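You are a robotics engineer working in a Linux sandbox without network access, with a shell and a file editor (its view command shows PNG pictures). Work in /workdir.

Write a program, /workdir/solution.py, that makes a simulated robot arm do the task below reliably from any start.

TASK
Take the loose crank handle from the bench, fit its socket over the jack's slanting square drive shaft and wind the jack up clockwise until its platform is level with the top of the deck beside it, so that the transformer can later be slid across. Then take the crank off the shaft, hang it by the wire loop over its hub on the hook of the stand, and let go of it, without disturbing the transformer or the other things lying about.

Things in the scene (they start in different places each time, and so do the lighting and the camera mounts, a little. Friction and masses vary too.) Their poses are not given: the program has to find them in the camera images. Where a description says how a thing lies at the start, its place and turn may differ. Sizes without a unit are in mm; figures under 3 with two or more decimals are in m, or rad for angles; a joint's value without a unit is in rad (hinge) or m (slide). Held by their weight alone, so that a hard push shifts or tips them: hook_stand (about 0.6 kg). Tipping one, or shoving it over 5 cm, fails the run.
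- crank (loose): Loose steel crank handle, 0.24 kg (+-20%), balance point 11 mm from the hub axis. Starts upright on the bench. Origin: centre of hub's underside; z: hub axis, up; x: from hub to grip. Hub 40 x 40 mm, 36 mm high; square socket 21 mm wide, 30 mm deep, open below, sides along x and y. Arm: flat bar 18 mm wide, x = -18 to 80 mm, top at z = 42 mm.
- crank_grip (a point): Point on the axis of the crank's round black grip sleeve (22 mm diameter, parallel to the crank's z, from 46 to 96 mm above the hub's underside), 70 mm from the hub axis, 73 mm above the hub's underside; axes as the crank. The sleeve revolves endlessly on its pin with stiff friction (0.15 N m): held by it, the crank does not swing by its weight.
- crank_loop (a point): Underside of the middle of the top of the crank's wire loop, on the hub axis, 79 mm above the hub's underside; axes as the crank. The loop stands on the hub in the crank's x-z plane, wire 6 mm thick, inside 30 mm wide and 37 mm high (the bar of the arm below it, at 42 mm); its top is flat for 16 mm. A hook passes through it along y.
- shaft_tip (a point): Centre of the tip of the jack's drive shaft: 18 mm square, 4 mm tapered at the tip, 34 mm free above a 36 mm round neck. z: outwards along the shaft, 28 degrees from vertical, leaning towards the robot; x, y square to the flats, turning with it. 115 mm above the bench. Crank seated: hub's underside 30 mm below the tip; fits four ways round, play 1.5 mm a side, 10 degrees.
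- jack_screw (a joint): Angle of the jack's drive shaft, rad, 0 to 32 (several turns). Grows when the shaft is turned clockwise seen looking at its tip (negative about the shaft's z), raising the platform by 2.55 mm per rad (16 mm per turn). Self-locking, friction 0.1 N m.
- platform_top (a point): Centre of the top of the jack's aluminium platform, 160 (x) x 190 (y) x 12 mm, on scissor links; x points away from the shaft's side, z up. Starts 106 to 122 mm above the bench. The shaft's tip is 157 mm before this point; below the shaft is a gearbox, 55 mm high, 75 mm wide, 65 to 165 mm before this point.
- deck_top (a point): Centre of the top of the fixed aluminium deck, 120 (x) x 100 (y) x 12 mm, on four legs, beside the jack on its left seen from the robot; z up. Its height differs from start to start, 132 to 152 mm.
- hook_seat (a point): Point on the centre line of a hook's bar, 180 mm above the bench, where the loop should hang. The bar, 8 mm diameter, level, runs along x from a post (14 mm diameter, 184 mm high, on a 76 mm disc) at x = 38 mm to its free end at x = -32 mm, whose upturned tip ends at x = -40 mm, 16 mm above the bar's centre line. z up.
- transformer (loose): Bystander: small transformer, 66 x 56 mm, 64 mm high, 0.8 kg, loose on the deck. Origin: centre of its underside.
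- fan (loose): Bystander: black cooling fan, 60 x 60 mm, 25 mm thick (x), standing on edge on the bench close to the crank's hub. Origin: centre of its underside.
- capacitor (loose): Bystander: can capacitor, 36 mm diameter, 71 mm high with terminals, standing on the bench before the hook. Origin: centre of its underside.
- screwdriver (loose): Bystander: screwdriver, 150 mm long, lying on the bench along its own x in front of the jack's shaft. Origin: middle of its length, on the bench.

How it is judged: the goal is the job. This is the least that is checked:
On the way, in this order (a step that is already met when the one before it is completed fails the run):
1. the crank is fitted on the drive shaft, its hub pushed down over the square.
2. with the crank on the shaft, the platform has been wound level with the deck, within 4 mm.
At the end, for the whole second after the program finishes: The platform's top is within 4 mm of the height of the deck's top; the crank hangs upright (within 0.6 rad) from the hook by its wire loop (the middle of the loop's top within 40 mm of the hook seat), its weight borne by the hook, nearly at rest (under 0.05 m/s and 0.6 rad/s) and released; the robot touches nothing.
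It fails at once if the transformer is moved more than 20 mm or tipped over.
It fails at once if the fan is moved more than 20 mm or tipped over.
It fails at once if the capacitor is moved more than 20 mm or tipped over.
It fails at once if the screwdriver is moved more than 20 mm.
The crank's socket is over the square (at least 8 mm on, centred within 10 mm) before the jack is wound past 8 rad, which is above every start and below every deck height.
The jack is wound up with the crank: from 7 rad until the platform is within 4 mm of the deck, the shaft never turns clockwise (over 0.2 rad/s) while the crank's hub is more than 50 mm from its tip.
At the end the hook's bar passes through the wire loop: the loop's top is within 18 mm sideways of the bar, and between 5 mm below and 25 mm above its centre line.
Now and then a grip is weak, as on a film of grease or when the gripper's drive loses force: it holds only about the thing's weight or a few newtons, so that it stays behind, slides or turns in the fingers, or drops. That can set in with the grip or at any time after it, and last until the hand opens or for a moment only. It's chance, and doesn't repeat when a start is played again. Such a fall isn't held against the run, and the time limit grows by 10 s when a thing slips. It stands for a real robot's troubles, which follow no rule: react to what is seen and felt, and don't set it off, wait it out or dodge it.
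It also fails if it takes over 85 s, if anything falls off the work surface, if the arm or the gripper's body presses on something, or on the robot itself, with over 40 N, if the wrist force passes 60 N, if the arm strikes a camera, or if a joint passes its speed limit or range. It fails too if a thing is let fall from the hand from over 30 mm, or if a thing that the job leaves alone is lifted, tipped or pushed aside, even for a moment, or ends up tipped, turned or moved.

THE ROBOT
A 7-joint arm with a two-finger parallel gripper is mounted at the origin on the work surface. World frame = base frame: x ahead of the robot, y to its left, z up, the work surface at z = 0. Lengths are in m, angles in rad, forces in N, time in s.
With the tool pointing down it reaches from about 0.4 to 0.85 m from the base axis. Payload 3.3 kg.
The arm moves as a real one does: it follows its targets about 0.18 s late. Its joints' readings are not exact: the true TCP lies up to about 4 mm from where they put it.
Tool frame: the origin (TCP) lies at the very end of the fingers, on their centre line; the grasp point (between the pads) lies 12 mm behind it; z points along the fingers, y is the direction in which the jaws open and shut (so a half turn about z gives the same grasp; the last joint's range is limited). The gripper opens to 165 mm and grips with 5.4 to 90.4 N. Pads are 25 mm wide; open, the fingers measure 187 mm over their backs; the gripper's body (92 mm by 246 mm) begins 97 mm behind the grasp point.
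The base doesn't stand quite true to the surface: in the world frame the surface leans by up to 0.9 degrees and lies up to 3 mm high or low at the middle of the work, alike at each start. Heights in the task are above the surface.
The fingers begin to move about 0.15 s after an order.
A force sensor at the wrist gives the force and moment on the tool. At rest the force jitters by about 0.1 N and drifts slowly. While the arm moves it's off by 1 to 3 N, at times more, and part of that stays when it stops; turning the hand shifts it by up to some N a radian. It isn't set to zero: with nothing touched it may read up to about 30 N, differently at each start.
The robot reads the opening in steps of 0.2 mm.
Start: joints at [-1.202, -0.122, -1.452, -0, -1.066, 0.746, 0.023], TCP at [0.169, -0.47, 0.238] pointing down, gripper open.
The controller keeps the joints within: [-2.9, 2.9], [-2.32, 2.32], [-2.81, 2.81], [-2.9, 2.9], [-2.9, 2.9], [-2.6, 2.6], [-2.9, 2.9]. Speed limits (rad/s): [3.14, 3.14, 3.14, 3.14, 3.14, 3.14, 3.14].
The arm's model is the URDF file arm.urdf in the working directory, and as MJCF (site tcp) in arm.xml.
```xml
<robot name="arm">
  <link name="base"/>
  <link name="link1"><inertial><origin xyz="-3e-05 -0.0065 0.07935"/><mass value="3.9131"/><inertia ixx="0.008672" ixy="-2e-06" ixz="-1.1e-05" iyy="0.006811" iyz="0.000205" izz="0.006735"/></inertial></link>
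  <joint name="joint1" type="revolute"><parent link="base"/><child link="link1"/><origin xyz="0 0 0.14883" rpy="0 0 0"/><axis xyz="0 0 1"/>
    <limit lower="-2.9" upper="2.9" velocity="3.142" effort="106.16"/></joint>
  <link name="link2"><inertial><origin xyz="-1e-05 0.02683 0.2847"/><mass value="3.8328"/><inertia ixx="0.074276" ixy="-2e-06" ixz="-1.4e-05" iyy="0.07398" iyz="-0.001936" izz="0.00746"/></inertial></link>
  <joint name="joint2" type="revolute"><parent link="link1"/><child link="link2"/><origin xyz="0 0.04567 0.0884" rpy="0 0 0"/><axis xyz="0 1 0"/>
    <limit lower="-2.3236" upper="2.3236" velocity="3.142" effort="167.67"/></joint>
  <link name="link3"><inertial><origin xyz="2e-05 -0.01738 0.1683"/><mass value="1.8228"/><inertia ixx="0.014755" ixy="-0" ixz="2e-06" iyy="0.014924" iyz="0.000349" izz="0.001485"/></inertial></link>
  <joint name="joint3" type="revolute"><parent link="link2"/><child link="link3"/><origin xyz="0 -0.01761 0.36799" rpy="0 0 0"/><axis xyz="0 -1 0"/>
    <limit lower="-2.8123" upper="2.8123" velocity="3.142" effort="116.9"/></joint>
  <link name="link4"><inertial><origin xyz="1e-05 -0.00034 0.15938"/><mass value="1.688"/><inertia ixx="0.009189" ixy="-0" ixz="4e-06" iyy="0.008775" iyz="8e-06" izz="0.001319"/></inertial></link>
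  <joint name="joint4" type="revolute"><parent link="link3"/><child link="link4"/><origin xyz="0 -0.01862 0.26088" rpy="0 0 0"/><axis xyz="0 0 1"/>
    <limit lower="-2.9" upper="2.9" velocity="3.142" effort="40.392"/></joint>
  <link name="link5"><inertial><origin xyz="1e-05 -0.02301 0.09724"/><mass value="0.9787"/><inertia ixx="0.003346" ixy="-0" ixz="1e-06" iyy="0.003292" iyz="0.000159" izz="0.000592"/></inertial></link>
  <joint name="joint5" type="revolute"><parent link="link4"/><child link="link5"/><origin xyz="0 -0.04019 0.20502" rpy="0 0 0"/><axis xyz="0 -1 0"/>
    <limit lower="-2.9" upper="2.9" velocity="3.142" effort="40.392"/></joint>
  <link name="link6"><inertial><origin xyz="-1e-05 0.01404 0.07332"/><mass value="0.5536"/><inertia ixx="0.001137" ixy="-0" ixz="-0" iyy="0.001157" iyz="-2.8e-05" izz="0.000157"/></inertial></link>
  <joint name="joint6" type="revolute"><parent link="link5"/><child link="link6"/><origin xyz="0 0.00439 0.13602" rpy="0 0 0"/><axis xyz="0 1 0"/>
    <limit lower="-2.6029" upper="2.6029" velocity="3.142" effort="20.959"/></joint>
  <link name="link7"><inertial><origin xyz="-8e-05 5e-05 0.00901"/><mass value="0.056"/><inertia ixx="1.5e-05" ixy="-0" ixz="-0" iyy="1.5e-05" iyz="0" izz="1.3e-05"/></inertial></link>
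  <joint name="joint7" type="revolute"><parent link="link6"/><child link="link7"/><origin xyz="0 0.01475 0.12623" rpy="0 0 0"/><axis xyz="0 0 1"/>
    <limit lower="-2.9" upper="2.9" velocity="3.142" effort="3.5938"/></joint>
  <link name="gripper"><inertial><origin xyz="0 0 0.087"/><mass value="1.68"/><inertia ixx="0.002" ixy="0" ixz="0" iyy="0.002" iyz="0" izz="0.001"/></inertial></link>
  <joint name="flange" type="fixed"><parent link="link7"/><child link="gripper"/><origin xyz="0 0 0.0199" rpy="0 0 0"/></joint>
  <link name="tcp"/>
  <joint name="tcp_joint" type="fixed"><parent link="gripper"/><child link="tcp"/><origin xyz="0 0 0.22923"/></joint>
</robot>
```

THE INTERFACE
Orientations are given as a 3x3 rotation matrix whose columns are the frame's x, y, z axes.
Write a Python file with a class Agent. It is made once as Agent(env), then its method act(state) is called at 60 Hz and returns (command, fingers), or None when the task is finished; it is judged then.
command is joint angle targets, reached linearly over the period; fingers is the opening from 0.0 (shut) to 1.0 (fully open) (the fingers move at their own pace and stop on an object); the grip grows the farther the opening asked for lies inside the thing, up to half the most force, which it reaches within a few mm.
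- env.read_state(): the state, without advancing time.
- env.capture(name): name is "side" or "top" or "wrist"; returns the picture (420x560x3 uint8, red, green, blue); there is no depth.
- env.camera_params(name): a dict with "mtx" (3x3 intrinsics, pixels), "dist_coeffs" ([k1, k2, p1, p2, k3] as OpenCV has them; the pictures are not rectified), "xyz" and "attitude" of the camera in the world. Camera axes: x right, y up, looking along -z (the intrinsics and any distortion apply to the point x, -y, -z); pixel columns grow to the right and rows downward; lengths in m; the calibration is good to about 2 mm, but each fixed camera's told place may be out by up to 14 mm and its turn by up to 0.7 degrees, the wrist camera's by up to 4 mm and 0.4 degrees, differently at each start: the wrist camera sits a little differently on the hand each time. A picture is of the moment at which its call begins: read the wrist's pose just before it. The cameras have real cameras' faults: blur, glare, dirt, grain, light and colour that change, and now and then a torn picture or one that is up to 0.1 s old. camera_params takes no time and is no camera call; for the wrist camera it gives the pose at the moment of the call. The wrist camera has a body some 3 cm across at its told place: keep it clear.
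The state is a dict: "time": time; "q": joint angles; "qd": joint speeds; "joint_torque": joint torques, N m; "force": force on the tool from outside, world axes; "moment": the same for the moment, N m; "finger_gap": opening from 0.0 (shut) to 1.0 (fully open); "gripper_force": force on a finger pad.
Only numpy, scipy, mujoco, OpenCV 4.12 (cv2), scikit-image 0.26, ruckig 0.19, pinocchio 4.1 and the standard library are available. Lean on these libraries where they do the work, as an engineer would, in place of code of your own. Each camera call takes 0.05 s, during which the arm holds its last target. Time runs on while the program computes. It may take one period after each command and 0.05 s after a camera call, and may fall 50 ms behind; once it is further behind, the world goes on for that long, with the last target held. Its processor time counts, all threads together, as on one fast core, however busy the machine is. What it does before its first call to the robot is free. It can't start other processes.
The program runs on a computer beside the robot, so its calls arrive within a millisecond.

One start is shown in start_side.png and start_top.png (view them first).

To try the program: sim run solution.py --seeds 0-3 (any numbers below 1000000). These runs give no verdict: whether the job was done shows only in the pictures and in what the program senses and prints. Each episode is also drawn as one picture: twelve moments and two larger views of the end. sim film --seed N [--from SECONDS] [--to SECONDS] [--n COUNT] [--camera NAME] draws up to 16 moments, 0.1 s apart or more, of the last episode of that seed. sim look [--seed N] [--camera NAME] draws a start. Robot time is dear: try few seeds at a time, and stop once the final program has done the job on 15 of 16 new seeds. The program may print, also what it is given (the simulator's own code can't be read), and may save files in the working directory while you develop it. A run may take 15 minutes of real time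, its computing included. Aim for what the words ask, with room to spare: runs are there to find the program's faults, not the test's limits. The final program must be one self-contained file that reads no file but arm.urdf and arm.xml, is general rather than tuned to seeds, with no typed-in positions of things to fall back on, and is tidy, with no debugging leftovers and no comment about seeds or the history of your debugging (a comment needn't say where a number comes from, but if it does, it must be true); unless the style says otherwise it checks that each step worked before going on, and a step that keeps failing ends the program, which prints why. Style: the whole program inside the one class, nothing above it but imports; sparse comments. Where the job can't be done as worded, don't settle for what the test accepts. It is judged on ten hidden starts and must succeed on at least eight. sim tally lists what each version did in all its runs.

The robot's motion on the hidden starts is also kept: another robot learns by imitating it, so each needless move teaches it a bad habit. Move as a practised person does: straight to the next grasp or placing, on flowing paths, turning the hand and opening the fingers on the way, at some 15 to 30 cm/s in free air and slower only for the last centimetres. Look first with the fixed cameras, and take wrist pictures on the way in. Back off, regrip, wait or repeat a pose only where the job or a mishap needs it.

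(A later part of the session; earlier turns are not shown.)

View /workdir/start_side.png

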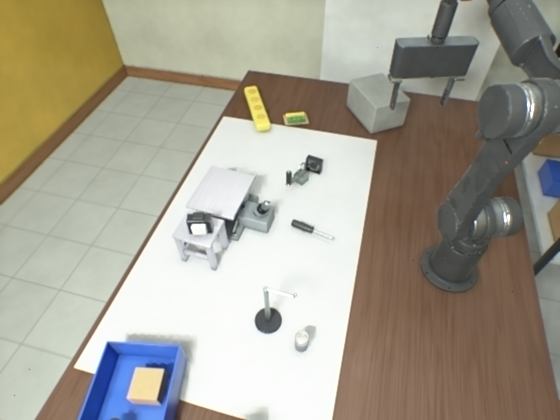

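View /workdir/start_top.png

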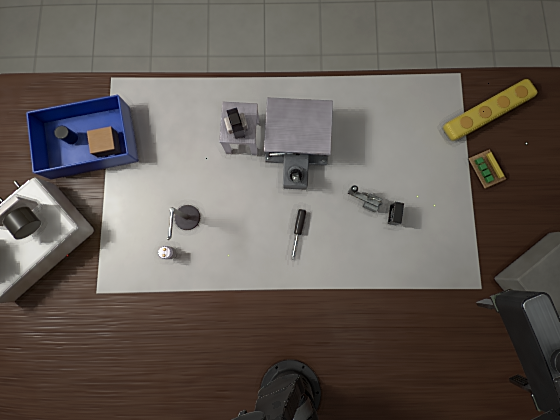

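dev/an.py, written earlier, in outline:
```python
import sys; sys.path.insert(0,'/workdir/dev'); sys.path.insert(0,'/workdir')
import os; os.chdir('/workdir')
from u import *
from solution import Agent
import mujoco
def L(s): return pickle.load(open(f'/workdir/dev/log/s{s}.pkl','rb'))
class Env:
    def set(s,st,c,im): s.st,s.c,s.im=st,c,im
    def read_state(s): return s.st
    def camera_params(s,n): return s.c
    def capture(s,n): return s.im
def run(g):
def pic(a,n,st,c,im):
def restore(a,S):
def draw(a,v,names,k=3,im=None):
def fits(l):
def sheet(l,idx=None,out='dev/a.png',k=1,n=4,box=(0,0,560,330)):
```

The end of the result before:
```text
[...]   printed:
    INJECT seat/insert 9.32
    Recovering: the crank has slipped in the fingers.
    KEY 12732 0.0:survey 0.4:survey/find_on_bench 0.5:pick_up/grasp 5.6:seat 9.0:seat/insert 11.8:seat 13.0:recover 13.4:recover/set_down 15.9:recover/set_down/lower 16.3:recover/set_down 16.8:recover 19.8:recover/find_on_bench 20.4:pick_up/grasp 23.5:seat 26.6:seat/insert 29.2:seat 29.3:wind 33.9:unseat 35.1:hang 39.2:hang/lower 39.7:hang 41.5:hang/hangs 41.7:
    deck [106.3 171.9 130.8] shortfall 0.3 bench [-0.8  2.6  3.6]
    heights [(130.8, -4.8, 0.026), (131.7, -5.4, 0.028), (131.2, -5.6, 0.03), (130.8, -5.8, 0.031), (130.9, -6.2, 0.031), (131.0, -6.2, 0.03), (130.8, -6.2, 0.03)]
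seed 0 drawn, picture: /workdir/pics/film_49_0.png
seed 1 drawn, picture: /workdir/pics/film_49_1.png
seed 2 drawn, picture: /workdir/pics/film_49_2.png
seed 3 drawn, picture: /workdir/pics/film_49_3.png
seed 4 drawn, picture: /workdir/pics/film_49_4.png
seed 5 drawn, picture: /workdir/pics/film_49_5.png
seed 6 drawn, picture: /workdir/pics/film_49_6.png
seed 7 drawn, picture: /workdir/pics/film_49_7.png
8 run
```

```bash
cd /workdir && mkdir -p dev/log3 && cp dev/log/s[0-7].pkl dev/log3/; python - <<E
import sys; sys.path.insert(0,'dev')
from an import *
l=L(1); fits(l); sheet(l,list(range(4,28))); ticks(l,6.9,8.3,5);ticks(l,16,17.5,5)
l=L(4); ticks(l,17.6,19,6)
l=L(0); ticks(l,4.1,5.8,6)
for s in (4,7,0):
  print(s); l=L(s); l['fits']=[f for f in l['fits'] if f['names']==['held']]; fits(l)
E
```

View /workdir/dev/a.png

```text
0.08 survey #0 hand 0.85 [ 184.  -548.7  445.6] yaw -160.2 
3.25 pick_up/grasp #3 crank 0.53 [589.2 137.   69.4] yaw -34.0 
3.67 pick_up/grasp #4 crank 0.64 [590.7 134.6  70.3] yaw -34.4 
4.22 pick_up/grasp #5 crank 0.60 [590.4 132.8  71.7] yaw -34.4 
5.88 seat #6 held 0.80 [  1.    0.4 -18.9] tilt [ 1.1 -1.4] b 21.9
7.28 seat #7 held 0.27 [  1.    0.4 -18.9] tilt [ 1.1 -1.4] b 21.9
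7.32 seat #7 held 0.60 [ 1.   1.3 12.6] tilt [-1.5  1.9] b 18.1
10.27 recover/find_on_shaft #8 jack 0.70 [605.  -55.4 112.2] yaw 9.9 spin 0.0 votes 0.00
10.30 recover/find_on_shaft #8 crank 0.31 [ 599.6 -126.8  169.3] yaw -72.0 
10.38 recover/find_on_shaft #9 jack 0.72 [604.8 -55.3 112.6] yaw 10.0 spin 0.0 votes 0.00
10.42 recover/find_on_shaft #9 crank 0.34 [ 606.8 -125.4  155.5] yaw -71.9 
12.12 recover/find_on_bench #10 crank 0.29 [548.8 -61.9  88.1] yaw -41.8 
12.15 recover/find_on_bench #10 crank 0.39 [542.2 -74.3  15.6] yaw -149.4 
12.18 recover/find_on_bench #10 crank 0.44 [552.2 -74.   14.3] yaw -135.1 
12.22 recover/find_on_bench #10 crank 0.46 [500.5 -97.9  36.6] yaw 3.5 
13.13 pick_up/grasp #11 crank 0.31 [500.6 -96.6  36. ] yaw 3.0 
13.53 pick_up/grasp #12 crank 0.42 [500.4 -97.1  35.6] yaw 4.1 
13.93 pick_up/grasp #13 crank 0.25 [500.5 -97.   35.6] yaw 4.1 
14.33 pick_up/grasp #14 crank 0.23 [500.5 -96.8  35.6] yaw 4.1 
14.93 pick_up/grasp #15 crank 0.36 [501.9 -95.8  34.3] yaw 5.1 
16.57 seat #16 held 0.23 [ -0.1   0.  -17.7] tilt [0. 0.] b 20.0
16.60 seat #16 held 0.50 [ 1.  -0.2 16.5] tilt [-33.6  -0.7] b 19.4
24.74 recover/find_on_bench #17 crank 0.63 [547.3 -78.2  13.3] yaw -149.1 
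6.90 seat [549.3  49.5 147. ] F [ 0.8  0.6 -0.8] M [-0.16  0.32 -0.03] gap 20.9 grip 45
6.98 seat [543.2  36.8 147.7] F [-0.8  0.8  0.3] M [-0.17  0.36 -0.03] gap 20.9 grip 45
7.07 seat [537.   24.2 148.4] F [ 1.2  0.3 -0.1] M [-0.2   0.45 -0.  ] gap 20.9 grip 45
7.15 seat [530.9  11.6 149.1] F [-0.4  3.1  1.6] M [-0.02  0.43  0.01] gap 21.7 grip 45
7.28 seat [522.2  -8.6 151.3] F [ 0.  -0.7  1.9] M [-0.06  0.46  0.03] gap 23.4 grip 45
7.37 recover [517.7 -20.3 151.8] F [-0.6 -1.6  3.1] M [-0.23  0.41 -0.03] gap 23.6 grip 45
7.45 recover [513.  -28.1 152.5] F [1.4 0.5 3.6] M [-0.07  0.45  0.04] gap 23.6 grip 45
7.53 recover [507.7 -37.9 153.3] F [0.3 0.3 2.6] M [-0.07  0.53  0.04] gap 23.6 grip 45
7.62 recover [503.5 -47.2 155.4] F [-0.7 -1.6  1.4] M [-0.29  0.61 -0.02] gap 23.6 grip 45
7.70 recover [502.7 -48.1 160.3] F [ 1.  -0.3  2.5] M [0.   0.44 0.09] gap 23.6 grip 45
7.78 set_down [499.  -48.4 164.8] F [ 1.3 -0.4  3.6] M [-0.09  0.48  0.05] gap 23.6 grip 45
7.87 set_down [493.7 -48.5 169.5] F [-0.3  1.1  2.1] M [-0.08  0.56  0.07] gap 23.6 grip 45
7.95 set_down [490.7 -48.9 175.9] F [0.9 0.5 3.4] M [-0.1   0.52  0.06] gap 23.6 grip 0
8.03 set_down [488.7 -49.2 180.7] F [0.2 0.6 3.1] M [-0.15  0.53  0.03] gap 23.6 grip 0
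8.12 recover [488.1 -45.1 183.7] F [ 0.1 -0.   3.4] M [-0.15  0.49  0.03] gap 14.5 grip 0
8.20 recover [488.5 -35.7 184.3] F [0.5 0.2 2.2] M [-0.19  0.48  0.03] gap 2.7 grip 0
8.28 recover [489.9 -21.9 184.1] F [0.1 0.9 3. ] M [-0.09  0.4   0.04] gap 1.7 grip 0
16.00 up/grasp [493.9 -98.7  19. ] F [ 0.  -0.3  3.4] M [ 0.18 -0.71 -0.1 ] gap 40.3 grip 0
16.08 seat [493.7 -98.7  19. ] F [-0.1 -0.3  3.3] M [ 0.12 -0.6  -0.08] gap 22.9 grip 40
16.17 seat [493.5 -98.8  19. ] F [-0.6 -0.   4.4] M [ 0.17 -0.47 -0.1 ] gap 21.9 grip 40
16.25 seat [493.5 -98.8  19. ] F [-0.6 -0.2  3.8] M [ 0.13 -0.54 -0.11] gap 21.9 grip 40
16.33 seat [493.8 -98.8  19.4] F [-0.1 -0.2  2.9] M [ 0.16 -0.73 -0.09] gap 21.9 grip 40
16.42 seat [493.2 -98.7  21.6] F [-0.  -0.1  1.1] M [ 0.2 -0.9 -0.1] gap 21.9 grip 40
16.55 seat [492.4 -98.9  35.2] F [-0.6 -0.2  1. ] M [ 0.19 -0.79 -0.1 ] gap 21.9 grip 40
16.63 set_down [493.3 -99.2  45.5] F [ 0.5 -0.3  2.2] M [ 0.2  -0.85 -0.08] gap 21.9 grip 40
16.72 set_down [493.3 -99.3  56.7] F [0.1 0.1 1.9] M [ 0.19 -0.83 -0.1 ] gap 21.9 grip 40
16.80 set_down [493.6 -99.3  69.2] F [ 0.1 -0.   3.1] M [ 0.17 -0.77 -0.08] gap 21.9 grip 40
16.88 set_down [494.2 -98.7  78.7] F [ 0.5 -0.3  3.3] M [ 0.17 -0.78 -0.08] gap 21.9 grip 40
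16.97 set_down [494.7 -96.6  85.2] F [-0.1 -2.7  4. ] M [ 0.03 -0.77 -0.01] gap 21.9 grip 40
17.05 set_down [496.4 -88.9  91.3] F [ 0.2 -1.2  2.1] M [ 0.14 -0.83 -0.04] gap 21.9 grip 40
17.13 set_down [499.2 -78.   99.6] F [-0.3 -0.7  1.6] M [ 0.16 -0.8  -0.07] gap 21.9 grip 40
17.22 set_down [503.2 -63.9 110.1] F [ 0.2 -0.4  0.7] M [ 0.21 -0.79 -0.08] gap 21.9 grip 40
17.30 set_down [508.  -47.6 122.4] F [ 0.6 -1.6  1.4] M [ 0.26 -0.75 -0.08] gap 21.9 grip 40
17.38 set_down [513.1 -29.8 135.6] F [-0.3 -1.7 -0.3] M [ 0.33 -0.77 -0.08] gap 21.9 grip 40
17.47 set_down [518.4 -11.5 150. ] F [ 0.6 -0.7  3. ] M [ 0.35 -0.69 -0.09] gap 21.9 grip 40
17.61 hang [421.8 214.4 183.1] F [ 0.1 -0.6  0.3] M [ 0.29  0.93 -0.02] gap 21.1 grip 45
17.71 hang [404.1 233.4 182.7] F [0.4 0.2 0.2] M [0.38 0.93 0.  ] gap 21.1 grip 45
17.86 hang [384.6 260.3 181.9] F [-0.9  0.4  0.8] M [0.26 0.77 0.02] gap 21.7 grip 45
17.96 hang [378.7 273.7 181.6] F [-0.1  1.1 -0.7] M [0.44 0.65 0.03] gap 23.4 grip 45
18.06 hang [374.  284.9 181. ] F [-1.4 -0.9  0.8] M [ 0.29  0.76 -0.04] gap 23.6 grip 45
18.16 hang [374.2 298.5 180.5] F [-0.8  0.6  0.4] M [ 0.41  0.68 -0.05] gap 23.6 grip 45
18.31 hang [382.3 317.  179.2] F [-0.1  0.5 -2.1] M [0.64 0.26 0.01] gap 23.6 grip 45
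18.51 hang [391.8 330.8 177.6] F [ 0.2 -0.2  0.3] M [0.34 0.27 0.05] gap 23.6 grip 45
18.61 hang [396.1 336.9 177. ] F [-1.  -0.8 -0.1] M [ 0.26  0.37 -0.01] gap 23.6 grip 45
18.76 hang [404.3 348.1 175.5] F [0.  0.8 0. ] M [ 0.52  0.21 -0.03] gap 23.6 grip 5
18.86 hang [408.1 352.8 174.8] F [-0.5 -0.5 -0.5] M [0.38 0.19 0.01] gap 21.1 grip 45
18.96 hang [411.  356.4 173.9] F [-0.1 -0.1  0.1] M [0.42 0.14 0.02] gap 21.1 grip 45
4.11 up/grasp [ 491.2 -131.7   49.8] F [-0.2  0.3  2.8] M [ 0.29 -0.27 -0.07] gap 29.6 grip 0
4.21 seat [ 491.2 -131.7   49.7] F [-0.3  0.2  3.1] M [ 0.34 -0.25 -0.07] gap 21.1 grip 45
4.31 seat [ 491.2 -131.7   49.7] F [-0.3  0.4  3.1] M [ 0.33 -0.27 -0.07] gap 21.1 grip 45
4.41 seat [ 491.2 -131.7   49.7] F [-0.2  0.2  2.7] M [ 0.31 -0.32 -0.07] gap 22.3 grip 45
4.51 seat [ 489.5 -131.2   52.2] F [0.2 0.7 0.6] M [ 0.36 -0.34 -0.08] gap 22.5 grip 45
4.66 seat [ 490.1 -131.3   69.7] F [ 0.3 -0.   2.1] M [ 0.31 -0.25 -0.08] gap 22.5 grip 45
4.76 seat [ 490.8 -131.5   82.7] F [-0.4 -0.8  2.3] M [ 0.27 -0.25 -0.07] gap 22.5 grip 45
4.86 seat [ 490.9 -131.5   98. ] F [ 0.2 -0.6  2. ] M [ 0.3  -0.32 -0.06] gap 22.5 grip 45
4.96 seat [ 491.1 -131.   113.8] F [ 0.8 -0.2  3.8] M [ 0.28 -0.32 -0.11] gap 22.5 grip 45
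5.06 seat [ 490.7 -125.3  126.8] F [-0.  -1.1  2.3] M [ 0.52 -0.31 -0.09] gap 22.5 grip 45
5.16 seat [ 489.8 -112.5  136.1] F [-1.7 -2.2  1.2] M [ 0.24 -0.21 -0.06] gap 22.5 grip 0
5.26 seat [486.1 -93.4 140.9] F [ 0.3 -2.5  3.5] M [ 0.29 -0.05 -0.07] gap 19.4 grip 0
5.46 seat [481.5 -51.6 146.9] F [-1.6  0.3  3.3] M [0.36 0.1  0.01] gap 0.4 grip 0
5.61 recover [478.7 -28.3 149.6] F [-1.5  0.4  3.5] M [0.43 0.18 0.02] gap 0.4 grip 0
5.71 recover [477.2 -13.4 151.4] F [ 0.3 -2.7  3.6] M [ 0.09  0.19 -0.05] gap 0.4 grip 0
4
4.67 seat #7 held 0.81 [ -0.   -0.8 -17.8] tilt [-0.  -0.6] b 74.1
5.19 seat #8 held 0.74 [ -0.   -0.9 -18.1] tilt [ 0.2 -0.8] b 74.0
5.61 seat #9 held 0.79 [ -0.1  -1.  -18.3] tilt [ 0.3 -1. ] b 74.1
6.17 seat #10 held 0.84 [ -0.1  -0.8 -18.6] tilt [ 0.4 -1. ] b 74.3
7.06 seat #11 held 0.83 [ -0.1  -0.7 -18.8] tilt [ 0.4 -0.9] b 74.3
9.19 seat #12 held 0.75 [ -0.1  -0.6 -18.9] tilt [ 0.4 -0.8] b 74.3
16.49 unseat #21 held 0.76 [ -0.1  -0.2 -19.4] tilt [ 0.8 -1. ] b 90.7
17.44 hang #22 held 0.78 [ -0.2  -0.2 -19.7] tilt [ 0.7 -0.8] b 90.4
17.86 hang #23 held 0.78 [ -0.2  -0.2 -19.8] tilt [ 0.6 -0.9] b 90.4
18.27 hang #24 held 0.09 [ -0.2  -0.2 -19.8] tilt [ 0.6 -0.9] b 90.4
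18.31 hang #24 held 0.29 [-0.4  0.1  1.2] tilt [-26.4  -0.9] b 90.8
18.39 hang #25 held 0.08 [ -0.2  -0.2 -19.8] tilt [ 0.6 -0.9] b 90.4
18.43 hang #25 held 0.40 [ -1.4   4.5 -21.7] tilt [-13.9  -2.9] b 98.5
18.51 hang #26 held 0.58 [  0.    1.1 -19. ] tilt [ 1.2 -3.3] b 89.8
18.74 hang #27 held 0.18 [  0.    1.1 -19. ] tilt [ 1.2 -3.3] b 89.8
18.77 hang #27 held 0.76 [  0.4  -0.1 -16.4] tilt [-0.2 -4.9] b 96.4
19.82 hang #28 held 0.12 [  0.4  -0.1 -16.4] tilt [-0.2 -4.9] b 96.4
7
6.12 seat #5 held 0.73 [ -0.1  -0.  -19.2] tilt [-0.1 -0.1] b 104.4
7.20 seat #6 held 0.64 [ -0.3   0.2 -19.8] tilt [-0.2 -0.1] b 104.5
7.62 seat #7 held 0.66 [ -0.4   0.4 -20.3] tilt [-0.2 -0.2] b 104.6
7.93 seat #8 held 0.65 [ -0.6   0.4 -20.5] tilt [-0.2 -0.3] b 104.6
8.83 seat #9 held 0.61 [ -0.8   0.3 -20.7] tilt [-0.2 -0.4] b 104.6
12.95 seat #10 held 0.25 [ -0.8   0.3 -20.7] tilt [-0.2 -0.4] b 104.6
12.98 seat #10 held 0.50 [-1.   0.1  3.6] tilt [-16.    1.8] b 103.6
23.97 seat #16 held 0.68 [ -0.   -0.5 -17.9] tilt [-1.3 -1.2] b 104.9
24.85 seat #17 held 0.66 [ -0.2  -0.2 -18.7] tilt [-1.  -0.9] b 104.7
25.27 seat #18 held 0.63 [ -0.3   0.1 -19.4] tilt [-0.7 -0.7] b 104.7
25.50 seat #19 held 0.74 [ -0.4   0.3 -19.7] tilt [-0.6 -0.7] b 104.8
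26.45 seat #20 held 0.72 [ -0.4   0.3 -20.1] tilt [-0.5 -0.7] b 104.7
29.30 seat #21 held 0.65 [ -0.4   0.2 -20.2] tilt [-1.  -0.3] b 105.0
35.12 unseat #30 held 0.62 [ -0.4   0.1 -20.4] tilt [-1.2 -0.2] b -39.9
36.62 hang #31 held 0.62 [ -0.4   0.1 -20.7] tilt [-1.6 -0. ] b -40.0
37.03 hang #32 held 0.69 [ -0.4   0.3 -20.8] tilt [-1.7  0.2] b -40.1
37.52 hang #33 held 0.67 [ -0.3   0.4 -20.8] tilt [-1.7  0.6] b -40.1
38.55 hang #34 held 0.65 [ -0.3   0.5 -20.8] tilt [-1.6  0.6] b -40.1
0
4.66 seat #7 held 0.64 [ -0.3  -0.3 -16.2] tilt [-0.3 -0.4] b 73.3
5.34 seat #8 held 0.07 [ -0.3  -0.3 -16.2] tilt [-0.3 -0.4] b 73.3
5.38 seat #8 held 0.16 [ -0.4  -0.3 -19.2] tilt [42.4 -0.4] b 78.3
5.46 seat #9 held 0.04 [ -0.3  -0.3 -16.2] tilt [-0.3 -0.4] b 73.3
5.49 seat #9 held 0.07 [-0.2 -0.1 10.8] tilt [-4.3 -0.4] b 73.4
5.58 seat #10 held 0.02 [ -0.3  -0.3 -16.2] tilt [-0.3 -0.4] b 73.3
5.61 seat #10 held 0.10 [ -0.3  -0.2 -10.2] tilt [11.6 -0.4] b 73.6
11.38 seat #16 held 0.63 [  0.6  -0.1 -21.3] tilt [-1.9  0.1] b 104.6
12.01 seat #17 held 0.64 [  0.6  -0.1 -22.2] tilt [-2.  -0.1] b 104.4
12.41 seat #18 held 0.71 [  0.7  -0.2 -22.6] tilt [-2.  -0.2] b 104.5
12.96 seat #19 held 0.71 [  0.5   0.1 -23. ] tilt [-2.  -0.3] b 104.4
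13.82 seat #20 held 0.67 [  0.4   0.4 -23.4] tilt [-1.9 -0.3] b 104.2
15.78 seat #21 held 0.66 [  0.4   0.4 -23.7] tilt [-2.1 -0.1] b 104.4
23.23 unseat #30 held 0.76 [  0.4   0.1 -23.6] tilt [-1.9 -0.3] b 76.1
24.31 hang #31 held 0.73 [  0.4  -0.1 -23.5] tilt [-2.1 -0.5] b 76.1
24.73 hang #32 held 0.64 [  0.4  -0.2 -23.6] tilt [-2.4 -0.5] b 75.8
25.29 hang #33 held 0.65 [  0.4  -0.1 -23.7] tilt [-2.5 -0.5] b 75.7
26.32 hang #34 held 0.68 [  0.3  -0.2 -23.7] tilt [-2.3 -0.5] b 75.8
```

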